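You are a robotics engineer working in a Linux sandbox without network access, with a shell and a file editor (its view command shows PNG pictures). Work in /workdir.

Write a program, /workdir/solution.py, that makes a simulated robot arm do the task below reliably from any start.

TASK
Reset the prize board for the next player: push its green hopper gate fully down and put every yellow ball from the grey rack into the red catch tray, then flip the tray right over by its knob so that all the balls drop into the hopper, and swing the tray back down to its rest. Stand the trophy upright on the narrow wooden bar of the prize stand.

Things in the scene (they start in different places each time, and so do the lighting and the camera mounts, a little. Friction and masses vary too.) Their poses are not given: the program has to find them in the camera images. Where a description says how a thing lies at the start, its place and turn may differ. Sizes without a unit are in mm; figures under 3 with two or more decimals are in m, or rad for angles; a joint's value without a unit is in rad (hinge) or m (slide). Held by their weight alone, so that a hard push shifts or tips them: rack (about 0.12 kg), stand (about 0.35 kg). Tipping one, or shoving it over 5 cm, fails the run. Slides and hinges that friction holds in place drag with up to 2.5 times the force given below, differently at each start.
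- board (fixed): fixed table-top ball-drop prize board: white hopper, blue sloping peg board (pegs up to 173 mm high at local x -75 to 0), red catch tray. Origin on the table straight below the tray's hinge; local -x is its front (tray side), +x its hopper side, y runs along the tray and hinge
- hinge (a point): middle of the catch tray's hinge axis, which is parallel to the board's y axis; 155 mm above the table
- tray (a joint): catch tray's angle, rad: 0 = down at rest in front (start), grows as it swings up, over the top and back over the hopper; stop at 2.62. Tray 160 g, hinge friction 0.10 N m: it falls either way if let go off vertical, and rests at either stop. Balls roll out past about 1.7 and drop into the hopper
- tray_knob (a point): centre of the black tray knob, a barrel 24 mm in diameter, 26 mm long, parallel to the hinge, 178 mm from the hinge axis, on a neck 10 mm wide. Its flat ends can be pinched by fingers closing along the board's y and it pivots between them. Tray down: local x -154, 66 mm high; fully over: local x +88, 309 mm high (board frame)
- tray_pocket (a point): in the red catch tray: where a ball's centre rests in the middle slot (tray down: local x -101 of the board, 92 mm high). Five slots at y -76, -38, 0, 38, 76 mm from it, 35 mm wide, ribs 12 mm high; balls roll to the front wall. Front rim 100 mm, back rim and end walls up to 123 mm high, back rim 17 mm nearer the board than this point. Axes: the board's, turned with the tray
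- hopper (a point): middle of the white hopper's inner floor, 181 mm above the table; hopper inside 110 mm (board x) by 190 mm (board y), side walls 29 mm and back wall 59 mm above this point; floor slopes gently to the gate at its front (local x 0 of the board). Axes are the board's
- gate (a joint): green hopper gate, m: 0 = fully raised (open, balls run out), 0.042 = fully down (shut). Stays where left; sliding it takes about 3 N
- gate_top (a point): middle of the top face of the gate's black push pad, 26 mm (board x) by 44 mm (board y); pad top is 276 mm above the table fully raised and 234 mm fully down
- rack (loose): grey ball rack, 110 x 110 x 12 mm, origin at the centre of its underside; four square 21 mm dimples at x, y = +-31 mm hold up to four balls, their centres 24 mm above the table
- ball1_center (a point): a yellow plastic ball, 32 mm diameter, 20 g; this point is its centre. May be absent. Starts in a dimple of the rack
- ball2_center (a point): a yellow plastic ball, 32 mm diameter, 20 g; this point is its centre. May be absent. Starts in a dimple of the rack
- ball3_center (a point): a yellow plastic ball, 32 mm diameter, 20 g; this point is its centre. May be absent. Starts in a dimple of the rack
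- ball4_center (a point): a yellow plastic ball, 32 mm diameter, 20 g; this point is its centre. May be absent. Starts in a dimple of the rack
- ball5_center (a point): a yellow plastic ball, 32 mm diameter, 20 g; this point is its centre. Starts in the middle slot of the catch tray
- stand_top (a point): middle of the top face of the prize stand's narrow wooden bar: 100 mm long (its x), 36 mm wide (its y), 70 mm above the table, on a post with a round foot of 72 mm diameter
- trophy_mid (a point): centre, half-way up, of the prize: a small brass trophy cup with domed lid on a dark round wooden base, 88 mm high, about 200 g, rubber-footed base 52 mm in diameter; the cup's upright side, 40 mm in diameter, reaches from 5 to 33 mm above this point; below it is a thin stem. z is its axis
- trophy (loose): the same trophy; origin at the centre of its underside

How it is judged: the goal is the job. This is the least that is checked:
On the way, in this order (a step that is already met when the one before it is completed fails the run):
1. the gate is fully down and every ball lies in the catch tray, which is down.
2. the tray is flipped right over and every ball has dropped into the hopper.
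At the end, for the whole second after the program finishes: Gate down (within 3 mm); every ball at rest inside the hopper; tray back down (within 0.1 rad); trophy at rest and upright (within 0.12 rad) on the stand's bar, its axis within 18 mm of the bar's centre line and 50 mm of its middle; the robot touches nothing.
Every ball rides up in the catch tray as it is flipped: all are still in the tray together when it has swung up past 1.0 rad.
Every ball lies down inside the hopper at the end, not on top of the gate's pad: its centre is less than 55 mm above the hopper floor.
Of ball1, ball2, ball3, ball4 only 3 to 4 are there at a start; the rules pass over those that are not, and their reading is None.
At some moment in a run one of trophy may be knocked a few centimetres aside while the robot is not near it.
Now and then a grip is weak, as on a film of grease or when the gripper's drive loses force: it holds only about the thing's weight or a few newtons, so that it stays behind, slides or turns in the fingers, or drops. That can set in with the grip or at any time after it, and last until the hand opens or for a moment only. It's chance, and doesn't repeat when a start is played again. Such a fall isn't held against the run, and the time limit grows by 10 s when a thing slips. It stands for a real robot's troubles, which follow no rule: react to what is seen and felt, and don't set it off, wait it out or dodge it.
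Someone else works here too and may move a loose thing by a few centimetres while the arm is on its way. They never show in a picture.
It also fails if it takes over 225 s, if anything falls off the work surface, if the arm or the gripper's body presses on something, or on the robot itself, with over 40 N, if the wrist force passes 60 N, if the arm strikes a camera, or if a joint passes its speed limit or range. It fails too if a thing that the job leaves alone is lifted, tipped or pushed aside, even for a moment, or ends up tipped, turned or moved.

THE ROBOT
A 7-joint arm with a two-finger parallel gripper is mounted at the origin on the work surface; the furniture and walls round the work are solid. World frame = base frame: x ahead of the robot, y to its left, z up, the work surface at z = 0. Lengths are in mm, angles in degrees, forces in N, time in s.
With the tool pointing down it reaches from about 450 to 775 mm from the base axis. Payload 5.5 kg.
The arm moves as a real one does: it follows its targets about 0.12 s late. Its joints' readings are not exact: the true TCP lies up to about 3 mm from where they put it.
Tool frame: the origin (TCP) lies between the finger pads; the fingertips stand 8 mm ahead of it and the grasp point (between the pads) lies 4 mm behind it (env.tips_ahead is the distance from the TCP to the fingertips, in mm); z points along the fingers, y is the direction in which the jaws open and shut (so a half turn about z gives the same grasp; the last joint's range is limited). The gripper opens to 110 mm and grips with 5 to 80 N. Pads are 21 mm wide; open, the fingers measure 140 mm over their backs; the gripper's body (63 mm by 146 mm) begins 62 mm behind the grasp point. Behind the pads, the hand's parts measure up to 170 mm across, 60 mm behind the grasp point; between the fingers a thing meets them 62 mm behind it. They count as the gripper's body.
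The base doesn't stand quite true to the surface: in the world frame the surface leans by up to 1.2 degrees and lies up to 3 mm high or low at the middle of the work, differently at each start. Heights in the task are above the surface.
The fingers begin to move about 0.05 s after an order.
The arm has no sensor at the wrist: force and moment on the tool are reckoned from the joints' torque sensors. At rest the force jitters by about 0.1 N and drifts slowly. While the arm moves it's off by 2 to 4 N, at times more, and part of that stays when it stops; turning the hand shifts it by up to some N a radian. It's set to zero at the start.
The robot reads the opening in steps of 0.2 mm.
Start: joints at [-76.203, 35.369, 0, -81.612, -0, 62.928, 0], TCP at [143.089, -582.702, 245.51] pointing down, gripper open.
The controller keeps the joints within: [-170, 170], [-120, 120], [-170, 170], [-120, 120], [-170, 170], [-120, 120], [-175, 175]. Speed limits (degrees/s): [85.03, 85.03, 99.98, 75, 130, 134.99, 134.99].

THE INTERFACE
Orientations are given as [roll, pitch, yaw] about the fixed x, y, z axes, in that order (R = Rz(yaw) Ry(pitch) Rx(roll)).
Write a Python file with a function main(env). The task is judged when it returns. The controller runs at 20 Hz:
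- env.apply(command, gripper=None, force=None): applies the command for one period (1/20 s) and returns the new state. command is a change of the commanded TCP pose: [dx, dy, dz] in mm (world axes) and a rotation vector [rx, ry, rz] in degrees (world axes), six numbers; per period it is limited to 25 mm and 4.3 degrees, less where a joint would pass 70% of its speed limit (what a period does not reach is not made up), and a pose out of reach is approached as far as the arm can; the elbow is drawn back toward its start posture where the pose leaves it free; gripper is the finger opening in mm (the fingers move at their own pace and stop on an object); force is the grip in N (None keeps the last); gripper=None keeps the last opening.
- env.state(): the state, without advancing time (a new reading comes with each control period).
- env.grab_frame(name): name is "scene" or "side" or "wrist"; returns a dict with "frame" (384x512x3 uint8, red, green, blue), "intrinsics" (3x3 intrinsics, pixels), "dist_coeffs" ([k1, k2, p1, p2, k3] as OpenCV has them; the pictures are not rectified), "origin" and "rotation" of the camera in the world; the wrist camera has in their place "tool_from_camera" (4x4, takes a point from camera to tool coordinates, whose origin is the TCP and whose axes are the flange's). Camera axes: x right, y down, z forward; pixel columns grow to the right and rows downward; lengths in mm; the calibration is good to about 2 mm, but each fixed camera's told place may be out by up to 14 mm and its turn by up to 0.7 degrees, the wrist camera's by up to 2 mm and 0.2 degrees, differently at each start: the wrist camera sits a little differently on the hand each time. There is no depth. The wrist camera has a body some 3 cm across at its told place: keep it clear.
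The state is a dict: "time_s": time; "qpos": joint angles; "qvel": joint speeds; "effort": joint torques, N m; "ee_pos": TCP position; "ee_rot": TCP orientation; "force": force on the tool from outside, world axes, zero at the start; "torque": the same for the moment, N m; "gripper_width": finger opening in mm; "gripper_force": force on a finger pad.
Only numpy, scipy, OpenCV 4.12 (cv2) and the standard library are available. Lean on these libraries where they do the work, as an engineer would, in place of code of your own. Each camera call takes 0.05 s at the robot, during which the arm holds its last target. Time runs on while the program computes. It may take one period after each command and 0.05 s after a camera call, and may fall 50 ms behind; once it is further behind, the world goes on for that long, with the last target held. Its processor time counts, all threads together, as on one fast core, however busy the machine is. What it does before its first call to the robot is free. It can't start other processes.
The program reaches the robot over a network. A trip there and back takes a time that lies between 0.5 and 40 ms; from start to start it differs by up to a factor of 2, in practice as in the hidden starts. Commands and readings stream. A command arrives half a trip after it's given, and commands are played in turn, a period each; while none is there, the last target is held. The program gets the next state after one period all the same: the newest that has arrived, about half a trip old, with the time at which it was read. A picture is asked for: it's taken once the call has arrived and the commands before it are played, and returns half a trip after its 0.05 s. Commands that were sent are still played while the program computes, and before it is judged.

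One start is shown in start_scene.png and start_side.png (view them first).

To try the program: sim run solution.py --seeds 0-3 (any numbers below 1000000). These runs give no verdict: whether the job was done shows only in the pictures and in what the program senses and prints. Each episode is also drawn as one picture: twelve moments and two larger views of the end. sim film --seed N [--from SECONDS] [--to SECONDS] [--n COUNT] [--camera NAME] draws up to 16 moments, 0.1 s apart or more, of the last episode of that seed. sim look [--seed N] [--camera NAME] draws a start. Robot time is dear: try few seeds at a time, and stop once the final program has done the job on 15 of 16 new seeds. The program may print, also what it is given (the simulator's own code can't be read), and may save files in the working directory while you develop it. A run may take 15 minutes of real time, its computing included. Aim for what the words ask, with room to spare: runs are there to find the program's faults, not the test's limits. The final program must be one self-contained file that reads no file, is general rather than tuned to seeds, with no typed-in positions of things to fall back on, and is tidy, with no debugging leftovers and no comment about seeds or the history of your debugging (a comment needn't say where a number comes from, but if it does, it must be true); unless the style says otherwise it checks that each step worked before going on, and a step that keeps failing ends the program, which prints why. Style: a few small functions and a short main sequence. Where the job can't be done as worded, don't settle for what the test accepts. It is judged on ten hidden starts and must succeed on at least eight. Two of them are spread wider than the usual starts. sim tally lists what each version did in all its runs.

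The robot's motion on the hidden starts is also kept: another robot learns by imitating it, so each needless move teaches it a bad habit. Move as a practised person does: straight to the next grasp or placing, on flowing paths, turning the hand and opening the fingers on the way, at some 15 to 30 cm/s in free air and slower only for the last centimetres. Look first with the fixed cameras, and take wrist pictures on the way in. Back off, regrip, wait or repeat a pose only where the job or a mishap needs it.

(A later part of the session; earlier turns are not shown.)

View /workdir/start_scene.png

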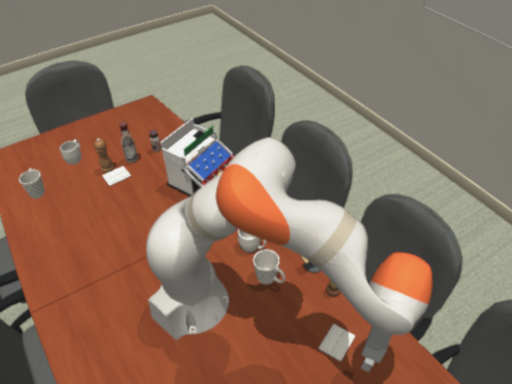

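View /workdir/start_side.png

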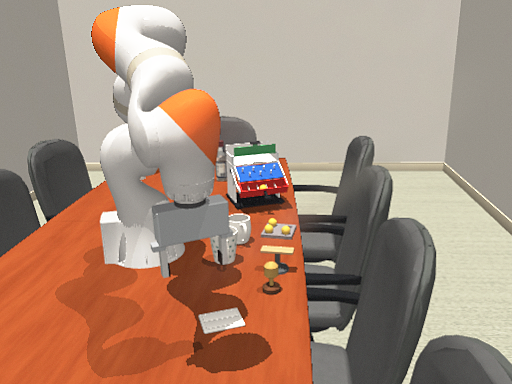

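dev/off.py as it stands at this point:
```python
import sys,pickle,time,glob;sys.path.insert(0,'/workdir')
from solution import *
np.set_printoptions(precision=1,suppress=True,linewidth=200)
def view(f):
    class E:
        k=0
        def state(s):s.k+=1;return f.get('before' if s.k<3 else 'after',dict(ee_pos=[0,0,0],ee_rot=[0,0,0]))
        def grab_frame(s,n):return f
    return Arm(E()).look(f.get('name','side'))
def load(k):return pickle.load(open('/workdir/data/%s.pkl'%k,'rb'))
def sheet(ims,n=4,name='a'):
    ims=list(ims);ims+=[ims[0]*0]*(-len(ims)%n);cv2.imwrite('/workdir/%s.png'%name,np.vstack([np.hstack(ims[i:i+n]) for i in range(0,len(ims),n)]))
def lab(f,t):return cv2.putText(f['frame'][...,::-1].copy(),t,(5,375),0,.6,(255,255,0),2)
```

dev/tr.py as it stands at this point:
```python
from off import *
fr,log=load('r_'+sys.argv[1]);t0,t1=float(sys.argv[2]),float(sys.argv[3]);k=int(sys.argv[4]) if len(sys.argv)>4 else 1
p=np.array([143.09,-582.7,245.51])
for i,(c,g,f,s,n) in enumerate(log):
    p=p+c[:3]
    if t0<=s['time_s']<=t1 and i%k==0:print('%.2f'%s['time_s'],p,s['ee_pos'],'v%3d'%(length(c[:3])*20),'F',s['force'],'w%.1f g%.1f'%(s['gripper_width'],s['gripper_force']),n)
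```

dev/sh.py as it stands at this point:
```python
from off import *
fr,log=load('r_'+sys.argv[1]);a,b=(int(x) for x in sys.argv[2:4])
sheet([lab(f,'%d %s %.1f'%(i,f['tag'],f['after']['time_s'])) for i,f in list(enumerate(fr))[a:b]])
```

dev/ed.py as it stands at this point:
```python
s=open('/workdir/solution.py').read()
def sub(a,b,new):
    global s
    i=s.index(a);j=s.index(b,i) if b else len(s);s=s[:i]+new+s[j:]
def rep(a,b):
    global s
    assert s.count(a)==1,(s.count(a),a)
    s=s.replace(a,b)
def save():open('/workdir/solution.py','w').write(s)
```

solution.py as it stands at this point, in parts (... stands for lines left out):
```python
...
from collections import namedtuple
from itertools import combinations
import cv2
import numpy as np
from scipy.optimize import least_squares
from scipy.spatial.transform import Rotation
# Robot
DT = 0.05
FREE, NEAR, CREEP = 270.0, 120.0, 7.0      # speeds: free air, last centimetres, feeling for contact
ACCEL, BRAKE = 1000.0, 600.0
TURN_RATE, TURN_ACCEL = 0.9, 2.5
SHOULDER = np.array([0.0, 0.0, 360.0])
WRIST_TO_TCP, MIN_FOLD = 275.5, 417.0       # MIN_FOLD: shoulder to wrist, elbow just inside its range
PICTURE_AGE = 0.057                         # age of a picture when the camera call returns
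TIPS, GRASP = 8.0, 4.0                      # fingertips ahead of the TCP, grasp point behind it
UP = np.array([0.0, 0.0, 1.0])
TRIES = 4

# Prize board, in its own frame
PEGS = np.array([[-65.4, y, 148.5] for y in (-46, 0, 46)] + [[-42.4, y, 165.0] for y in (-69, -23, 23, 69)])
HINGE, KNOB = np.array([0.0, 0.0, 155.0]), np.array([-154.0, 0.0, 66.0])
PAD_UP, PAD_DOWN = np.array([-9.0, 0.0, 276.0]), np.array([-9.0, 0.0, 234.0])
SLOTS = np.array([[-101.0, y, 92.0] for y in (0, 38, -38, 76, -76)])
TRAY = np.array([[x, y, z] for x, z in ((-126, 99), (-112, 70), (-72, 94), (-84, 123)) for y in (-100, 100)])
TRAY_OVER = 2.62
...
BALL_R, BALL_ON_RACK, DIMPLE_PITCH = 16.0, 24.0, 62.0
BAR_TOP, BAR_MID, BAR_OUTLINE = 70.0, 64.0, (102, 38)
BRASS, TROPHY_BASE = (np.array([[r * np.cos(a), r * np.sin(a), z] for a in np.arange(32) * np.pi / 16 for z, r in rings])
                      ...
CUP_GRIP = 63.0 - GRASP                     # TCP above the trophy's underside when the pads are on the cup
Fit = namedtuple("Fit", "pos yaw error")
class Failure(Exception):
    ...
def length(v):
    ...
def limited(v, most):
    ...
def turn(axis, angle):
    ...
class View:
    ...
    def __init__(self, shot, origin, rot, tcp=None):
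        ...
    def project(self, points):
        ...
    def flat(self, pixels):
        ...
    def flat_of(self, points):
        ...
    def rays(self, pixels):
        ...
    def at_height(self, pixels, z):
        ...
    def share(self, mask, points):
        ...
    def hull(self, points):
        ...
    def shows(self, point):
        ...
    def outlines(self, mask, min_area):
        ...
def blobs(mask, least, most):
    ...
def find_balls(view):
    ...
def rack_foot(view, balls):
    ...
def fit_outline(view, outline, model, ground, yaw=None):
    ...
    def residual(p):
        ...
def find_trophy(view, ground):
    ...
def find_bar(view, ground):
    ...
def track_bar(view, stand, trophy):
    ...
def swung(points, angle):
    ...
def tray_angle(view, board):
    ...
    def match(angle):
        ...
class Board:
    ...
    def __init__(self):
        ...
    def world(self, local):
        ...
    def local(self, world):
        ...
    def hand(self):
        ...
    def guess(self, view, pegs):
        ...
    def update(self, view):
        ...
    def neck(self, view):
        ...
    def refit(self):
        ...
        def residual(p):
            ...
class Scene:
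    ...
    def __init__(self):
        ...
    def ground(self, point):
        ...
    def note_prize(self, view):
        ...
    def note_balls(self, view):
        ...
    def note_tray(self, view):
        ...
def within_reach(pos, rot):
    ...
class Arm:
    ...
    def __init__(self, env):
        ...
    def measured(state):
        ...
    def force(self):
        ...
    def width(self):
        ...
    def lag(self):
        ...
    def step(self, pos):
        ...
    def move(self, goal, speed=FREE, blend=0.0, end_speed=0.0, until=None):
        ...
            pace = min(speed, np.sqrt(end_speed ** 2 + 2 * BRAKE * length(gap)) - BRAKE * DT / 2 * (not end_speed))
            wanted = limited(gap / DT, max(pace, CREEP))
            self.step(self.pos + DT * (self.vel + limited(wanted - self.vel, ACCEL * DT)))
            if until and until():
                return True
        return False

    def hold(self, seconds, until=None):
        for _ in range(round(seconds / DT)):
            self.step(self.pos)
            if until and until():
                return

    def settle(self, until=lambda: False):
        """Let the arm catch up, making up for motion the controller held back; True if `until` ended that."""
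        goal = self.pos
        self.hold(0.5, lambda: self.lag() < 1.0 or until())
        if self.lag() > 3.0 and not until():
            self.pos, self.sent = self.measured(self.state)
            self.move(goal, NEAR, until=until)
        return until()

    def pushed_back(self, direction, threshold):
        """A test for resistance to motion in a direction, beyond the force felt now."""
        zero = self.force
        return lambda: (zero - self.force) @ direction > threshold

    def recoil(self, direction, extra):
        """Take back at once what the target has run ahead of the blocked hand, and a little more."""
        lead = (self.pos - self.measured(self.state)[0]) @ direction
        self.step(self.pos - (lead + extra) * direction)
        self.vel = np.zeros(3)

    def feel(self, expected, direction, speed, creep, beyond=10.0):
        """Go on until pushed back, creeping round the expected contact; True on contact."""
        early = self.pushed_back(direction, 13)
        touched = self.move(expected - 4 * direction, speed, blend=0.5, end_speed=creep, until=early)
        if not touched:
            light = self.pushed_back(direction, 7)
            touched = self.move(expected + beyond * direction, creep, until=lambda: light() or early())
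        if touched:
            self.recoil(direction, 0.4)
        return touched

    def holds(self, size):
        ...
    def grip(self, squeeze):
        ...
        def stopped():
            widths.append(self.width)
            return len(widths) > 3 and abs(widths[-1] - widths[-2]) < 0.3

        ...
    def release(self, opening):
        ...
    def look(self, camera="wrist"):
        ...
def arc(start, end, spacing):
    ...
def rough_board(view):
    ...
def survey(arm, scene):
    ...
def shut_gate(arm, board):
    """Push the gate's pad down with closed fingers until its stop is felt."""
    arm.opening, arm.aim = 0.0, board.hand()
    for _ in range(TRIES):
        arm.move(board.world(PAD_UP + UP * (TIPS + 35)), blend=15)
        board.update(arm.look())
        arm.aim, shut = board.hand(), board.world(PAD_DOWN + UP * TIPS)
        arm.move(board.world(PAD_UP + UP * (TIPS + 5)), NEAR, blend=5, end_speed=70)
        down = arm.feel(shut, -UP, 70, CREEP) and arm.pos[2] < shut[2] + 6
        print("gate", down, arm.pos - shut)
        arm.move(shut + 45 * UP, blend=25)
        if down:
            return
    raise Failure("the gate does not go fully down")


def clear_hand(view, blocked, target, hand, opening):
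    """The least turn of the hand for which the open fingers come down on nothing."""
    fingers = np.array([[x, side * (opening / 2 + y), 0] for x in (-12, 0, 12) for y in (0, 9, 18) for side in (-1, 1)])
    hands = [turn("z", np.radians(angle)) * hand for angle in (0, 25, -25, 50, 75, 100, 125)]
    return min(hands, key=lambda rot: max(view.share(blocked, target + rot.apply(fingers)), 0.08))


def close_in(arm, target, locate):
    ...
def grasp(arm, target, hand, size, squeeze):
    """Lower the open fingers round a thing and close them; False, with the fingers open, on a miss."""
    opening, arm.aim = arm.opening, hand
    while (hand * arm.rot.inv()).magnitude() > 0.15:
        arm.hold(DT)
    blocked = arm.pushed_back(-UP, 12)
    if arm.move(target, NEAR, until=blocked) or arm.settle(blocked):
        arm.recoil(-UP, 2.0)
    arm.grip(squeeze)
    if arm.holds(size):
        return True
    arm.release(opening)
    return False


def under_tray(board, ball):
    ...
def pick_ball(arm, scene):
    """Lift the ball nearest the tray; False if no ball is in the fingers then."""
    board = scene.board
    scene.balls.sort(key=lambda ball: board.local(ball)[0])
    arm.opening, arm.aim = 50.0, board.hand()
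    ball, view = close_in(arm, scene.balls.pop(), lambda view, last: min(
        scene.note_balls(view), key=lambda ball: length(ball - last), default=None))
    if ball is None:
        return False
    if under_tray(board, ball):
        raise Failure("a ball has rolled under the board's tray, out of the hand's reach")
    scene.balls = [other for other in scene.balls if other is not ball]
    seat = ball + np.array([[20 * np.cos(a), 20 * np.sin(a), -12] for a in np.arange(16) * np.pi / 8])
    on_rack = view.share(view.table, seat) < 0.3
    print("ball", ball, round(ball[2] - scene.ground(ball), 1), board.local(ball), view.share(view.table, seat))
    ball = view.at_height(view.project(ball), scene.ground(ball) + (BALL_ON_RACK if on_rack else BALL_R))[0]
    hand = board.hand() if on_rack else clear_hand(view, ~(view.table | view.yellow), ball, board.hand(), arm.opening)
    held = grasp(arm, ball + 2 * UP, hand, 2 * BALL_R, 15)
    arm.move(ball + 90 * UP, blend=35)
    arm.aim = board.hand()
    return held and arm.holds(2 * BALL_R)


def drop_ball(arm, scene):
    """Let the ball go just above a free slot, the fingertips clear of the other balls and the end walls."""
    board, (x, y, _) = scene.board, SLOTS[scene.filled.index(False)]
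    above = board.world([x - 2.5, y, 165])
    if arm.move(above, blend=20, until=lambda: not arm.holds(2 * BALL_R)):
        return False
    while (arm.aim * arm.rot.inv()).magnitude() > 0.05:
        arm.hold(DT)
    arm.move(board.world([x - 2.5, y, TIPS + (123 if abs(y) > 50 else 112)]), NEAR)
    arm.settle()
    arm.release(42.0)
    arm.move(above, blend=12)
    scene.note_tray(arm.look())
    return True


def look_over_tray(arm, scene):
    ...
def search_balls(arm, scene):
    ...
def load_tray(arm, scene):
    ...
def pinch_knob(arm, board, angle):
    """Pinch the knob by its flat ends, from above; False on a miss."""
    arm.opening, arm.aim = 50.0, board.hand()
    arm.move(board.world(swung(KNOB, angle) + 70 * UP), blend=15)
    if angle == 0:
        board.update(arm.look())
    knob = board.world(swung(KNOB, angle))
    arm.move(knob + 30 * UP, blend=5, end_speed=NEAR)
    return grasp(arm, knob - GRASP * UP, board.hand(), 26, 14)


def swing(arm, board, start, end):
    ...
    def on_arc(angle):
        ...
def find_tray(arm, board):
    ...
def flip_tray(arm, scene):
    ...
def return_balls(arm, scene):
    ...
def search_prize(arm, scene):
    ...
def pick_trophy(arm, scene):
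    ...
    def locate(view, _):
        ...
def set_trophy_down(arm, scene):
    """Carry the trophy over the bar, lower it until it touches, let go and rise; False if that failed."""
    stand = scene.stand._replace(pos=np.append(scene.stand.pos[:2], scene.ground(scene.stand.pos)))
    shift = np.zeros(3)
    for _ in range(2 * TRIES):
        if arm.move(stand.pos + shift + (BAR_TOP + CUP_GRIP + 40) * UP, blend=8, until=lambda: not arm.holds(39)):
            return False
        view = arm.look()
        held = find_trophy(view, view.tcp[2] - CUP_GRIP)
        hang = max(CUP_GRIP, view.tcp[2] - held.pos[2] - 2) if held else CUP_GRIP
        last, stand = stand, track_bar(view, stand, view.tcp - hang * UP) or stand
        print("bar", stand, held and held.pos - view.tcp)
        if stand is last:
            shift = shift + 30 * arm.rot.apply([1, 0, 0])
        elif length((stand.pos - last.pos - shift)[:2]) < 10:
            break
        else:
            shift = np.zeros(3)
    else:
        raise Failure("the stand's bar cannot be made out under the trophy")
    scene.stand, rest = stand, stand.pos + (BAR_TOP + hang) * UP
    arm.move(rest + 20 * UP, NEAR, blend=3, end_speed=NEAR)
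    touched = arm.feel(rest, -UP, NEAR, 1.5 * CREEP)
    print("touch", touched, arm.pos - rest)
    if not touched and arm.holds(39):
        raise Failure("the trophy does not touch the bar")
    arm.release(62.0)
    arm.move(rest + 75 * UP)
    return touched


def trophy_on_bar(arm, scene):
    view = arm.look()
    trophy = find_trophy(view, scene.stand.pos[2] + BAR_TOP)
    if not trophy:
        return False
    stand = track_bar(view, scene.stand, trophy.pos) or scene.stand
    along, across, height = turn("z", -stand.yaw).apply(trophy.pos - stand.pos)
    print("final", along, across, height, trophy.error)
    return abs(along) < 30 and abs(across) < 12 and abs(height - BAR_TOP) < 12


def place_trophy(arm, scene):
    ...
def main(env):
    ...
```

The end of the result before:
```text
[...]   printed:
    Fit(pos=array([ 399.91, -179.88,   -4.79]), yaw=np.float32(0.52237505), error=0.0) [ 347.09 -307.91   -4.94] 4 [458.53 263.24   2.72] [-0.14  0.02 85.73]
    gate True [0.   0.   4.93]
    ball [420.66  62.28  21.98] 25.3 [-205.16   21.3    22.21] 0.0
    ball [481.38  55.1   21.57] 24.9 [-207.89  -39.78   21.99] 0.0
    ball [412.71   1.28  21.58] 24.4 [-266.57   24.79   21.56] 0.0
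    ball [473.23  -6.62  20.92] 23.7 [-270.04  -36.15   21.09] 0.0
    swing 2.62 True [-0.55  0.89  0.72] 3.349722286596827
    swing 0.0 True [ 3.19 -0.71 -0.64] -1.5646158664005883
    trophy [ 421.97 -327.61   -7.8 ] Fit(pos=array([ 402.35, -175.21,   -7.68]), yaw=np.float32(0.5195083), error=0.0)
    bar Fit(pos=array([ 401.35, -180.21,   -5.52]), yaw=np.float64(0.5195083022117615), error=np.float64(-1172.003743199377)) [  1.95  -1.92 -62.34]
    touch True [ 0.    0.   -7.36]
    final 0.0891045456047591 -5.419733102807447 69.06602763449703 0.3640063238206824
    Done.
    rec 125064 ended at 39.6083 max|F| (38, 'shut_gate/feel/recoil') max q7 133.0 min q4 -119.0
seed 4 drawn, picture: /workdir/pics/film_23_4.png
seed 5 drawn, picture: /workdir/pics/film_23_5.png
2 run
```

```bash
cd /workdir/dev; cat > t7.py <<'E'
from off import *
import solution as S
for k in sys.argv[1:]:
  fr,log=load('r_'+k);out=[]
  print(k,'gaps',sorted({round(f['after']['time_s']-f['before']['time_s'],3) for f in fr}))
  for age in (.04,.045,.05,.055,.06,.065,.07):
    def view2(f):
        (p0,r0),(p1,r1)=Arm.measured(f['before']),Arm.measured(f['after']);b=age/(f['after']['time_s']-f['before']['time_s']);p=p1+b*(p0-p1);r=Rotation.from_rotvec(b*(r0*r1.inv()).as_rotvec())*r1;m=f['tool_from_camera']
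        return View(f,p+r.apply(m[:3,3]),r*Rotation.from_matrix(m[:3,:3]),p)
    V=[view2(f) for f in fr if f['name']=='wrist' and f['after']['time_s']<22];P=[]
    for v in V:
        B=[b for b in find_balls(v) if -10<b[2]<45]
        if B:P.append((v,B))
    ref=P[-1][1][0];R=[(v.origin,(b-v.origin)/length(b-v.origin)) for v,B in P for b in B if length(b-ref)<25]
    O,D=map(np.array,zip(*R));r=least_squares(lambda x:np.cross(x-O,D).ravel(),ref);out.append('%.3f:%.2f z%.1f'%(age,np.sqrt(2*r.cost/len(O)),r.x[2]))
  print(*out,'size z',ref[2].round(1))
fr,log=load('r_125064')
for i,f in enumerate(fr):
    if f['after']['time_s']>33:v=view(f);print(i,v.tcp,find_trophy(v,-5),find_bar(v,-7))
E
python3 t7.py 100685 129555 86736 123229 114978 125064; python3 tr.py 125064 35.3 39.2 2; python3 sh.py 125064 12 30
```

View /workdir/a.png

```text
100685 gaps [0.058, 0.067]
0.040:3.50 z29.2 0.045:2.61 z28.2 0.050:1.75 z27.2 0.055:0.96 z26.2 0.060:0.68 z25.1 0.065:1.29 z24.1 0.070:2.12 z23.1 size z 30.8
129555 gaps [0.058, 0.067]
0.040:2.03 z24.2 0.045:1.26 z22.8 0.050:0.92 z21.4 0.055:1.36 z20.0 0.060:2.15 z18.6 0.065:3.02 z17.2 0.070:3.93 z15.8 size z 27.2
86736 gaps [0.058, 0.067]
0.040:2.02 z22.0 0.045:1.22 z21.4 0.050:0.87 z20.8 0.055:1.39 z20.2 0.060:2.24 z19.6 0.065:3.16 z19.0 0.070:4.10 z18.4 size z 28.4
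123229 gaps [0.058, 0.067]
0.040:3.47 z20.9 0.045:2.49 z21.3 0.050:1.53 z21.8 0.055:0.71 z22.3 0.060:0.84 z22.7 0.065:1.71 z23.2 0.070:2.67 z23.6 size z 25.4
114978 gaps [0.058, 0.067]
0.040:3.57 z25.8 0.045:2.64 z25.5 0.050:1.75 z25.3 0.055:1.01 z25.0 0.060:0.94 z24.8 0.065:1.62 z24.5 0.070:2.50 z24.3 size z 27.0
125064 gaps [0.058, 0.067]
0.040:2.45 z18.4 0.045:1.66 z18.5 0.050:1.11 z18.6 0.055:1.19 z18.7 0.060:1.82 z18.8 0.065:2.63 z18.9 0.070:3.49 z19.0 size z 23.1
21 [ 392.1 -319.2  117. ] Fit(pos=array([ 422. , -327.6,   -7.8]), yaw=0.0, error=np.float64(0.29515382094252907)) None
22 [ 404.9 -193.9  163.7] Fit(pos=array([ 406.9, -195.8,  101.3]), yaw=0.0, error=np.float64(0.26670093911225984)) None
23 [ 401.5 -180.3  195.6] Fit(pos=array([ 404.1, -183.9,   63.5]), yaw=0.0, error=np.float64(0.4921856192941412)) None
35.35 [ 420.  -327.3   63. ] [ 417.8 -327.1   76.5] v120 F [-1.7 -3.3  0.8] w62.0 g0.0 place_trophy/pick_trophy/grasp/move
35.45 [ 421.5 -327.5   54.1] [ 419.7 -327.3   65. ] v 74 F [-0.4 -1.3  0.4] w62.0 g0.0 place_trophy/pick_trophy/grasp/move
35.55 [ 422.  -327.6   51.2] [ 421.1 -327.4   56.1] v 14 F [-1.4 -3.  -0.4] w62.0 g0.0 place_trophy/pick_trophy/grasp/move
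35.65 [ 422.  -327.6   51.2] [ 421.7 -327.5   52.1] v  0 F [-0.5 -3.4 -0.2] w62.0 g0.0 place_trophy/pick_trophy/grasp/settle/hold
35.75 [ 422.  -327.6   51.2] [ 421.9 -327.6   51.3] v  0 F [-1.2 -2.4  0.7] w55.2 g0.0 place_trophy/pick_trophy/grasp/grip/hold
35.85 [ 422.  -327.6   51.2] [ 422.  -327.6   51.2] v  0 F [-1.2 -2.2  0.8] w39.7 g21.8 place_trophy/pick_trophy/grasp/grip/hold
35.95 [ 422.  -327.6   58.7] [ 421.9 -327.5   51.9] v 99 F [-1.3 -2.3 -3. ] w39.7 g21.9 place_trophy/pick_trophy/move
36.05 [ 422.  -327.6   76.2] [ 421.7 -327.5   58.7] v200 F [-1.  -2.6 -4.1] w39.2 g22.0 place_trophy/pick_trophy/move
36.15 [ 422.  -327.6  102.2] [ 421.8 -327.5   74.8] v270 F [-0.8 -2.4 -5.6] w39.2 g22.0 place_trophy/pick_trophy/move
36.25 [ 422.  -327.6  125.8] [ 422.  -327.7   98.4] v221 F [-0.7 -1.8 -1.6] w39.2 g22.0 place_trophy/pick_trophy/move
36.35 [ 421.7 -325.4  143.7] [ 422.1 -327.8  121.7] v173 F [-1.5 -4.2 -0.4] w39.2 g22.0 place_trophy/set_trophy_down/move
36.45 [ 420.3 -314.7  156.6] [ 421.7 -325.1  140.4] v172 F [-0.4 -4.2 -0.1] w39.2 g22.0 place_trophy/set_trophy_down/move
36.55 [ 417.9 -296.   163.6] [ 420.5 -315.5  154. ] v215 F [-1.9 -5.9 -1.4] w39.2 g22.0 place_trophy/set_trophy_down/move
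36.65 [ 414.6 -270.4  164.5] [ 418.4 -297.8  161.7] v269 F [ 0. -4. -1.] w39.2 g22.0 place_trophy/set_trophy_down/move
36.75 [ 411.2 -243.6  164.2] [ 415.4 -273.7  164. ] v270 F [-2.  -4.1 -2.1] w39.2 g22.0 place_trophy/set_trophy_down/move
36.85 [ 407.9 -218.2  163.9] [ 412.  -247.3  164.1] v242 F [-0.8 -3.2 -1.5] w39.2 g22.0 place_trophy/set_trophy_down/move
36.95 [ 405.3 -198.5  163.7] [ 408.7 -222.3  163.9] v182 F [-1.2 -2.5 -2.4] w39.2 g22.0 place_trophy/set_trophy_down/move
37.05 [ 403.6 -184.8  163.6] [ 406.  -202.   163.7] v122 F [-1.9 -1.9 -1.1] w39.2 g22.0 place_trophy/set_trophy_down/move
37.21 [ 402.4 -177.2  161.5] [ 403.4 -182.9  163.5] v 74 F [-1.4 -3.  -0.5] w39.2 g22.0 place_trophy/set_trophy_down/move
37.31 [ 401.6 -176.8  152.7] [ 402.6 -178.3  161.1] v102 F [-2.  -2.5  0.5] w39.2 g22.0 place_trophy/set_trophy_down/move
37.41 [ 401.4 -179.5  141.2] [ 401.9 -177.6  153.5] v119 F [-1.4 -2.7  0.1] w39.2 g22.0 place_trophy/set_trophy_down/feel/move
37.51 [ 401.4 -180.1  130.8] [ 401.5 -179.2  142.8] v 88 F [-0.2 -4.4 -0.8] w39.2 g22.0 place_trophy/set_trophy_down/feel/move
37.61 [ 401.3 -180.2  128.3] [ 401.3 -179.9  133.1] v 10 F [-1.  -3.1 -2.3] w39.2 g22.0 place_trophy/set_trophy_down/feel/move
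37.71 [ 401.3 -180.2  127.2] [ 401.2 -180.1  129. ] v 10 F [ 0.1 -2.4 -2.5] w39.2 g22.0 place_trophy/set_trophy_down/feel/move
37.81 [ 401.3 -180.2  126.2] [ 401.3 -180.2  127.4] v 10 F [-0.3 -2.3 -1.9] w39.2 g22.0 place_trophy/set_trophy_down/feel/move
37.91 [ 401.3 -180.2  125.1] [ 401.3 -180.2  126.3] v 10 F [-0.1 -4.1  3. ] w39.2 g22.0 place_trophy/set_trophy_down/feel/move
38.01 [ 401.3 -180.2  124.1] [ 401.4 -180.3  125.4] v 10 F [-0.2 -3.2  2.9] w39.2 g22.0 place_trophy/set_trophy_down/feel/move
38.11 [ 401.3 -180.2  123. ] [ 401.4 -180.3  124.3] v 10 F [-0.5 -2.5  2.4] w39.2 g22.0 place_trophy/set_trophy_down/feel/move
38.21 [ 401.3 -180.2  122. ] [ 401.4 -180.3  123.2] v 10 F [-1.2 -2.9  2.8] w39.2 g22.0 place_trophy/set_trophy_down/feel/move
38.31 [ 401.3 -180.2  120.9] [ 401.4 -180.3  122.2] v 10 F [-2.3 -3.   2.1] w39.2 g22.0 place_trophy/set_trophy_down/feel/move
38.41 [ 401.3 -180.2  119.9] [ 401.4 -180.3  121.1] v 10 F [-1.4 -3.3  2. ] w39.2 g22.0 place_trophy/set_trophy_down/feel/move
38.51 [ 401.3 -180.2  118.8] [ 401.4 -180.3  120.1] v 10 F [-1.  -3.7  2.1] w39.2 g22.0 place_trophy/set_trophy_down/feel/move
38.61 [ 401.3 -180.2  117.8] [ 401.4 -180.3  119. ] v 10 F [-1.5 -4.7  1.6] w39.2 g22.0 place_trophy/set_trophy_down/feel/move
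38.71 [ 401.3 -180.2  116.7] [ 401.4 -180.3  118. ] v 10 F [-2.  -4.   1.6] w39.0 g22.0 place_trophy/set_trophy_down/feel/move
38.81 [ 401.3 -180.2  115.7] [ 401.5 -180.4  117.1] v 10 F [-4.5 -5.5 25.1] w39.0 g21.9 place_trophy/set_trophy_down/feel/move
38.91 [ 401.3 -180.2  117.5] [ 401.6 -180.6  117. ] v  0 F [-4.2 -6.2 14.9] w39.0 g21.9 place_trophy/set_trophy_down/release/hold
39.01 [ 401.3 -180.2  120. ] [ 401.4 -180.3  117.3] v 50 F [-1.3 -2.7 -0.5] w56.1 g0.0 place_trophy/set_trophy_down/move
39.11 [ 401.3 -180.2  132.5] [ 401.2 -180.2  120.5] v149 F [-0.3 -3.6 -1.4] w61.2 g0.0 place_trophy/set_trophy_down/move
```

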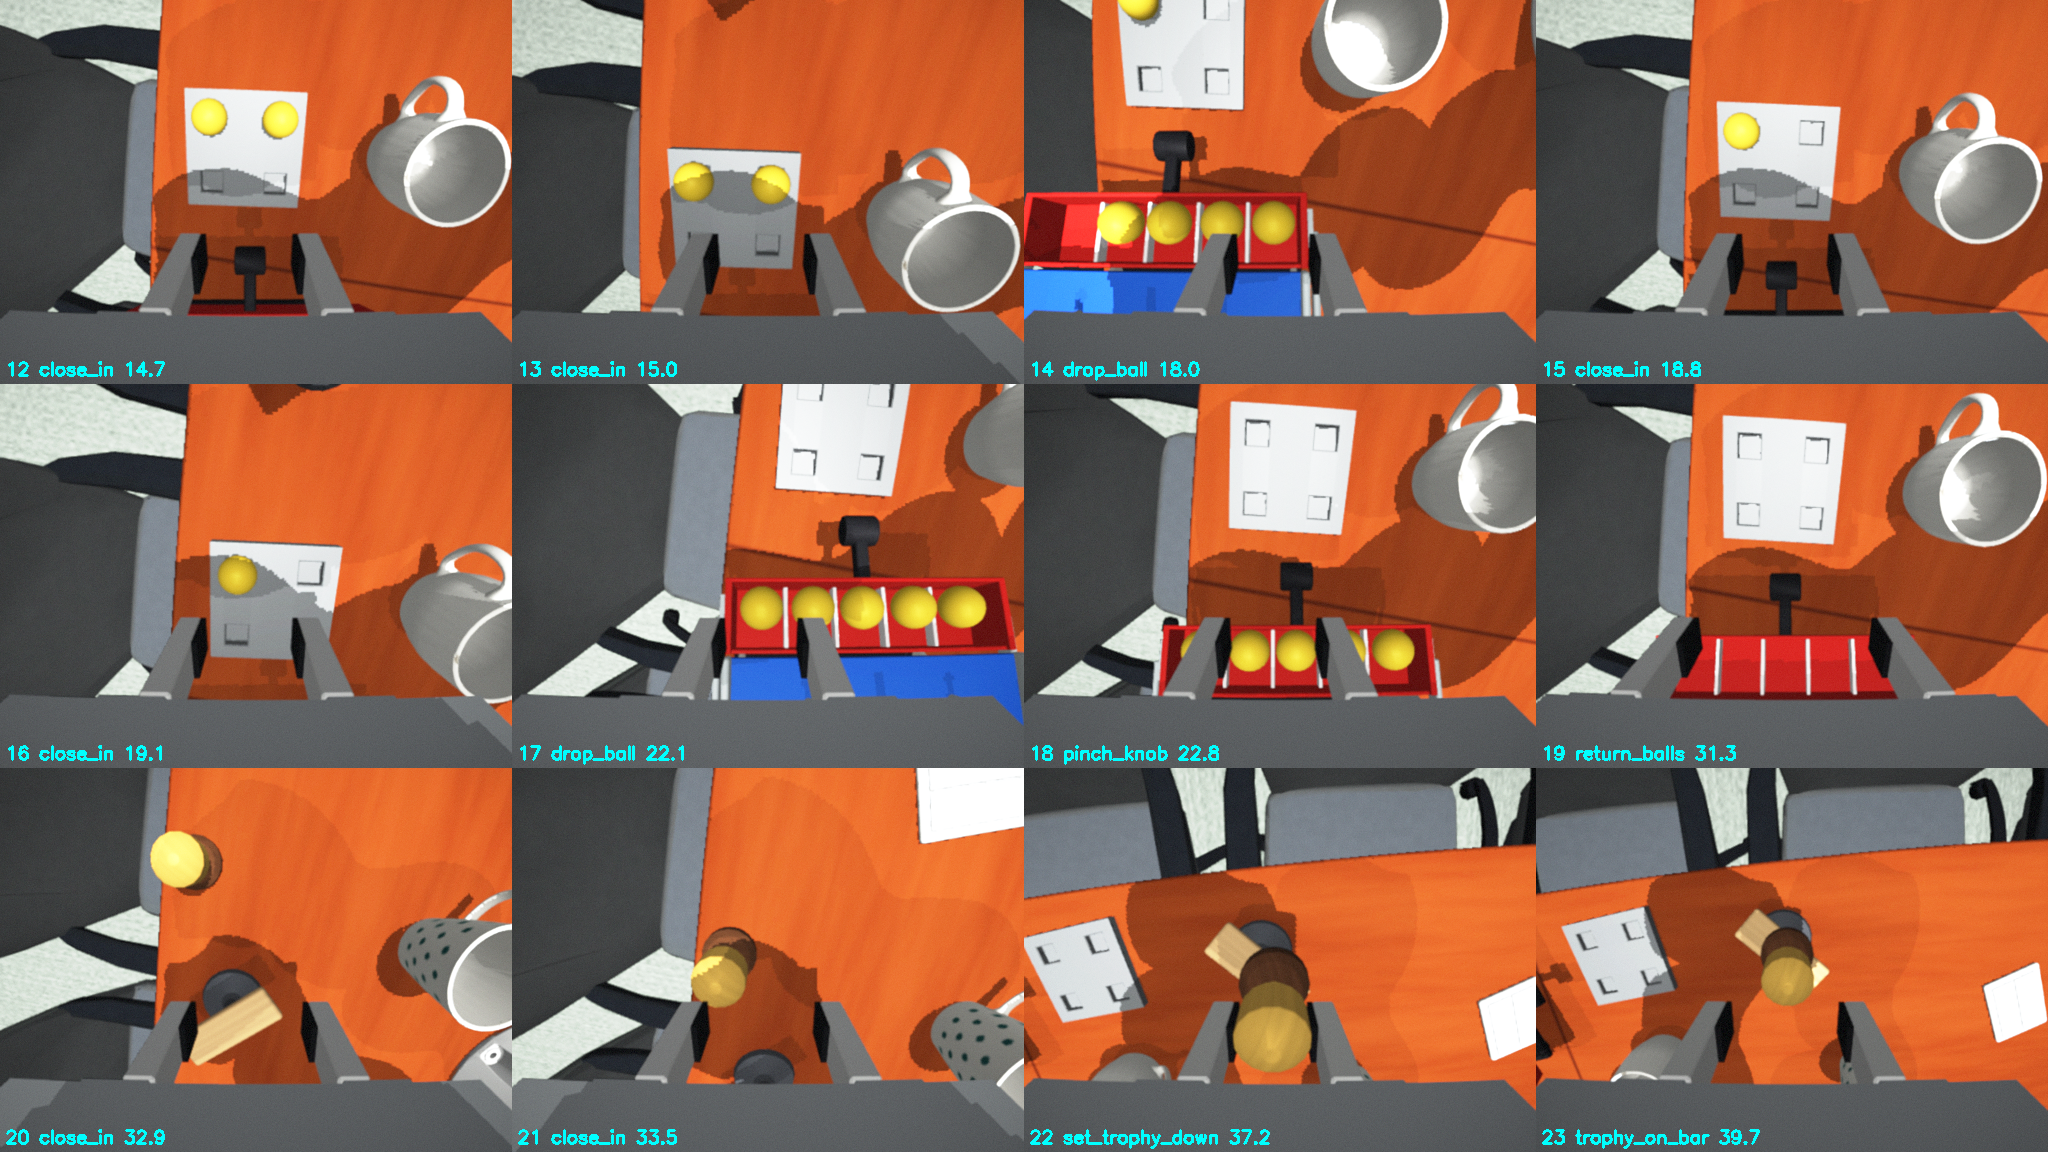

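```bash
cd /workdir/dev; python3 - <<'E'
from off import *
f0=load('r_114978')[0][3];m=f0['tool_from_camera']
for n in ('film_19_2','film_19_4'):
    im=cv2.imread('../pics/%s.png'%n)[675:1125,:600,::-1];im=cv2.resize(im,(512,384),interpolation=cv2.INTER_AREA)
    v=View(dict(frame=im,intrinsics=f0['intrinsics'],dist_coeffs=f0['dist_coeffs']*0),m[:3,3],Rotation.from_matrix(m[:3,:3]));print(n,np.array(find_balls(v)))
for k in '100685 129555 86736 123229 114978 125064'.split():
    fr,log=load('r_'+k);f=[f for f in fr if f['name']=='wrist'][5];print(k,f['intrinsics'][0],f['dist_coeffs'][0],[(l[3]['ee_pos'][2].round(1),l[3]['force'][2].round(),round(l[3]['gripper_width'],1)) for l,n in zip(log,log[1:]) if 'grip' in l[4] and 'grip' not in n[4]])
E
sim look --seed 4 --camera wrist
```

View /workdir/pics/part_1_4.png

```text
film_19_2 [[  2.6  -1.1  10.2]
 [-52.  -69.    9.4]]
film_19_4 [[  2.6  -1.1  12.3]
 [-23.6  81.4   9.7]
 [-52.4  28.4  10.8]]
100685 [269.5   0.  253.9] -0.049561776311826025 [(np.float64(25.8), np.float64(0.0), 31.0), (np.float64(25.0), np.float64(-0.0), 31.0), (np.float64(25.7), np.float64(-0.0), 31.0), (np.float64(26.3), np.float64(-2.0), 31.0), (np.float64(67.8), np.float64(-6.0), 25.9), (np.float64(44.3), np.float64(2.0), 38.7)]
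129555 [269.5   0.  253.9] -0.049561776311826025 [(np.float64(27.3), np.float64(1.0), 31.0), (np.float64(26.1), np.float64(2.0), 31.0), (np.float64(26.4), np.float64(1.0), 31.0), (np.float64(61.5), np.float64(12.0), 25.9), (np.float64(56.9), np.float64(0.0), 39.4)]
86736 [269.5   0.  253.9] -0.049561776311826025 [(np.float64(24.2), np.float64(-1.0), 31.0), (np.float64(25.4), np.float64(-2.0), 31.0), (np.float64(23.3), np.float64(0.0), 31.0), (np.float64(24.6), np.float64(0.0), 31.0), (np.float64(60.1), np.float64(-3.0), 26.1), (np.float64(53.9), np.float64(-3.0), 40.7)]
123229 [269.5   0.  253.9] -0.049561776311826025 [(np.float64(26.0), np.float64(0.0), 31.0), (np.float64(25.6), np.float64(1.0), 31.0), (np.float64(25.0), np.float64(-0.0), 31.0), (np.float64(66.4), np.float64(-4.0), 25.9), (np.float64(51.0), np.float64(1.0), 39.2)]
114978 [269.5   0.  253.9] -0.049561776311826025 [(np.float64(26.9), np.float64(1.0), 31.0), (np.float64(27.3), np.float64(2.0), 31.0), (np.float64(27.3), np.float64(1.0), 31.0), (np.float64(67.3), np.float64(0.0), 25.9), (np.float64(63.1), np.float64(-1.0), 39.2)]
125064 [269.5   0.  253.9] -0.049561776311826025 [(np.float64(22.7), np.float64(-0.0), 31.0), (np.float64(22.7), np.float64(1.0), 31.0), (np.float64(23.2), np.float64(1.0), 31.0), (np.float64(23.3), np.float64(2.0), 31.0), (np.float64(61.0), np.float64(-5.0), 25.9), (np.float64(51.2), np.float64(1.0), 39.7)]
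picture: /workdir/dev/pics/look_17.png
```

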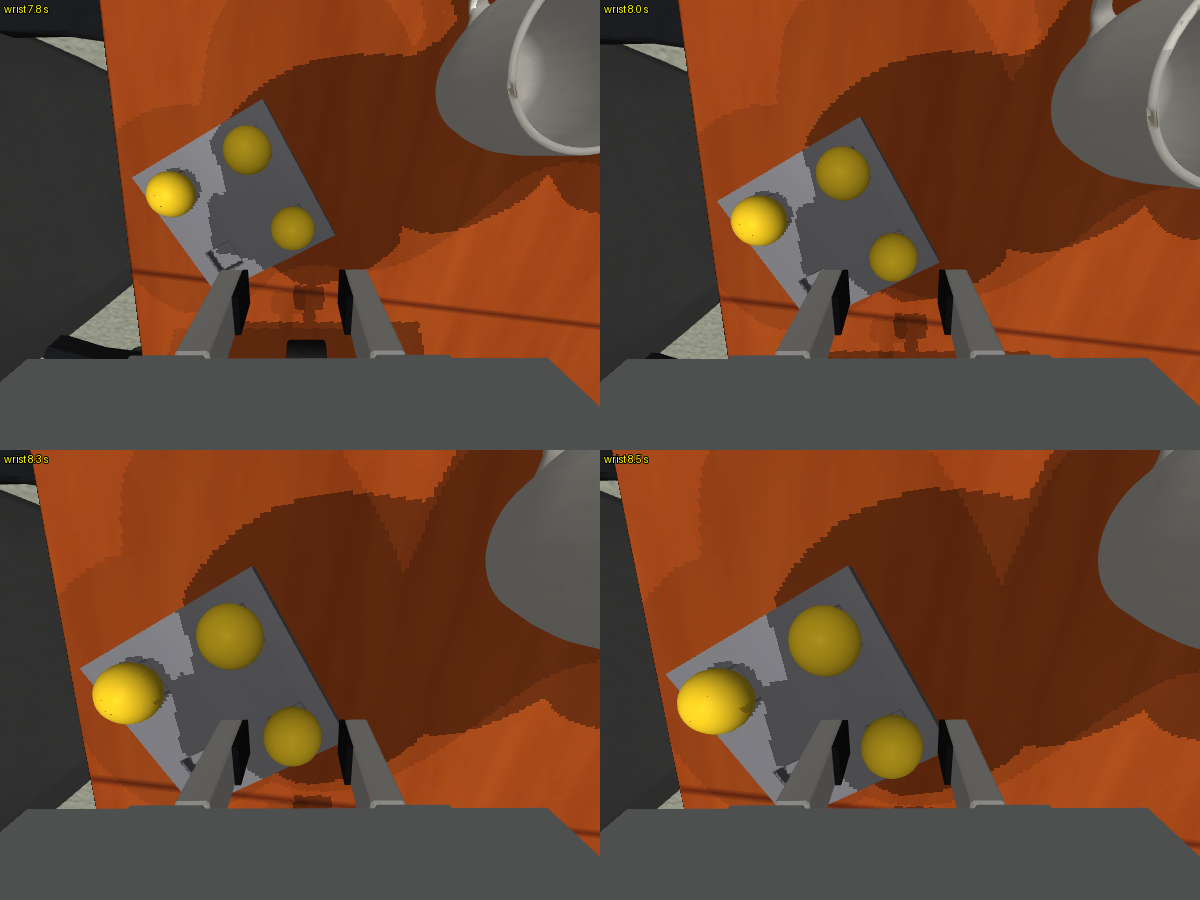

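```bash
cd /workdir/dev; rm -rf pics; python3 - <<'E'
from ed import *
rep("PICTURE_AGE = 0.057 ","PICTURE_AGE = 0.054 ")
rep("ball + 2 * UP, hand","ball + 3.5 * UP, hand")
sub("        down = arm.feel(shut","    raise Failure(\"the gate",'''        firm = arm.pushed_back(-UP, 14)
        down = arm.feel(shut + UP, -UP, 70, CREEP) and firm() and arm.pos[2] < shut[2] + 9
        print("gate", down, arm.pos - shut)
        if down:
            board.pos[2] += arm.pos[2] - shut[2]        # touch gives the board's height better than sight
        arm.move(shut + 45 * UP, blend=25)
        if down:
            return
''')
rep('''    arm.move(board.world(swung(KNOB, angle) + 70 * UP), blend=15)
    if angle == 0:
        board.update(arm.look())
    knob = board.world(swung(KNOB, angle))
''','''    knob = board.world(swung(KNOB, angle))
    arm.move(knob + 70 * UP, blend=15)
''')
rep('''    hands = [turn(''','''    table = cv2.convexHull(cv2.findNonZero(cv2.erode(view.table.astype(np.uint8), np.ones((5, 5)))))
    blocked = blocked & (cv2.fillConvexPoly(np.zeros(blocked.shape, np.uint8), table, 1) > 0)
    hands = [turn(''')
sub("    touched = arm.feel(rest","def trophy_on_bar",'''    touched = arm.feel(rest, -UP, NEAR, 1.5 * CREEP)
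    print("touch", touched, arm.pos - rest)
    arm.release(62.0)
    arm.move(rest + 65 * UP)
    return True


''')
rep("lower it until it touches, let go and rise; False if that failed.","lower it until it touches, let go and rise; False if lost on the way.")
sub("    blocked = arm.pushed_back(-UP, 12)","    arm.grip(squeeze)","    arm.lower(target)\n")
rep('''    arm.move(board.world([x - 2.5, y, TIPS + (123 if abs(y) > 50 else 112)]), NEAR)
    arm.settle()
''','''    arm.lower(board.world([x - 2.5, y, TIPS + (123 if abs(y) > 50 else 112)]))
''')
sub("    def settle","    def pushed_back","")
rep('''    def feel(self''','''    def lower(self, goal):
        """Go down the last centimetres and let the arm catch up; stop short if something is in the way."""
        blocked = self.pushed_back(-UP, 12)
        for _ in range(2):
            if not self.move(goal, NEAR, until=blocked):
                self.hold(0.5, lambda: self.lag() < 1.0 or blocked())
            if blocked():
                self.recoil(-UP, 2.0)
                return
            if self.lag() < 3.0:
                return
            self.pos, self.sent = self.measured(self.state)     # the controller held some motion back

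    def align(self):
        """Wait until the hand has all but finished turning."""
        self.hold(4.0, lambda: (self.aim * self.rot.inv()).magnitude() < 0.1)

    def feel(self''')
sub("    def hold(self","    def pushed_back",'''    def hold(self, seconds, until=lambda: False):
        for _ in range(round(seconds / DT)):
            if until():
                return
            self.step(self.pos)

''')
rep('''    while (hand * arm.rot.inv()).magnitude() > 0.15:
        arm.hold(DT)
''','''    arm.align()
''')
rep('''    while (arm.aim * arm.rot.inv()).magnitude() > 0.05:
        arm.hold(DT)
''','''    arm.align()
''')
rep("len(widths) > 3 and","len(widths) > 4 and")
save()
E
cat > inj.py <<'E'

POST=True
_st=dict(n={},until=-1,done=set(),last=None)
def inject(env,g,f,made):
    import sys
    fr=sys._getframe(2);L={}
    while fr:L[fr.f_code.co_name]=fr.f_locals;fr=fr.f_back
    t=env.state()['time_s'];arm=made['Arm'];sc=made['Scene']
    for i,(name,cond) in enumerate(FAULTS):
        if i not in _st['done'] and name in L and g==0 and t>_st['until']+1 and cond(L[name],arm,sc):
            _st['done'].add(i);_st['until']=t+.35;_st['w']=arm.width+3;print('INJECT',i,name,t,arm.pos);break
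    return (_st['w'],f) if t<_st['until'] and g==0 else (g,f)
E
cat > goi.sh <<'E'
cd /workdir; cat solution.py dev/rec.py dev/inj.py > dev/recorded.py; echo "FAULTS=[$2]" >> dev/recorded.py; sim run dev/recorded.py --seeds $1
E
sh goi.sh 6 "('pick_ball',lambda l,a,s:a.pos[2]>60 and a.holds(32)),('swing',lambda l,a,s:l['sign']>0 and l['angle']>.8),('swing',lambda l,a,s:l['sign']<0 and l['angle']<1.7),('set_trophy_down',lambda l,a,s:length(a.pos[:2]-s.trophy[:2])>30)"
```

```text
seed 6: ran (50.72 s)
  peaks (forces smoothed over 0.04 s; joint_speed as a share of its limit): {'wrist_N': 27.52, 'joint_speed': 0.54}; upsets: ['trophy knocked at 6.9 s']
  printed:
    Fit(pos=array([418.34, -94.9 ,   2.7 ]), yaw=np.float32(-0.5084911), error=0.0) [ 402.61 -393.44    2.7 ] 4 [400.57 349.41   7.18] [-0.04  0.09 86.88]
    gate True [ 0.   0.  -0.2]
    ball [454.78 139.46  27.26] 23.5 [-207.51  -66.09   21.41] 0.0
    INJECT 0 pick_ball 9.4417 [454.75 139.29  68.75]
    A ball did not reach the tray; looking for it.
    ball [446.58  77.92  29.08] 25.5 [-269.38  -60.74   22.76] 0.0
    A dropped ball is nowhere on the table; going on with the others.
    INJECT 1 swing 22.925 [392.81 178.16 198.92]
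    The tray's knob slipped.
    tray 0.6351515151515151 0.8761188686000716
    swing 2.62 True [ 0.69 -0.76 -1.6 ] -5.692663937681826
    INJECT 2 swing 29.5417 [398.5 285.4 323.6]
    The tray's knob slipped.
    tray 1.4634848484848486 0.15854545454545454
    tray 1.7616666666666665 0.8120145481444953
    swing 0.0 True [-2.14 -1.19  0.52] 8.610148282040253
    trophy [ 404.11 -342.91    3.42] Fit(pos=array([418.34, -94.9 ,   2.7 ]), yaw=np.float32(-0.5084911), error=0.0)
    INJECT 3 set_trophy_down 41.3667 [ 405.91 -311.62  173.8 ]
    The trophy did not reach the bar; looking for it.
    Stopped: the upright trophy and its stand are not both to be seen
    rec 109808 ended at 45.9583 max|F| (31, 'return_balls/flip_tray/swing/feel/move') max q7 142.0 min q4 -116.0
seed 6 drawn, picture: /workdir/pics/film_24_6.png
1 run
```

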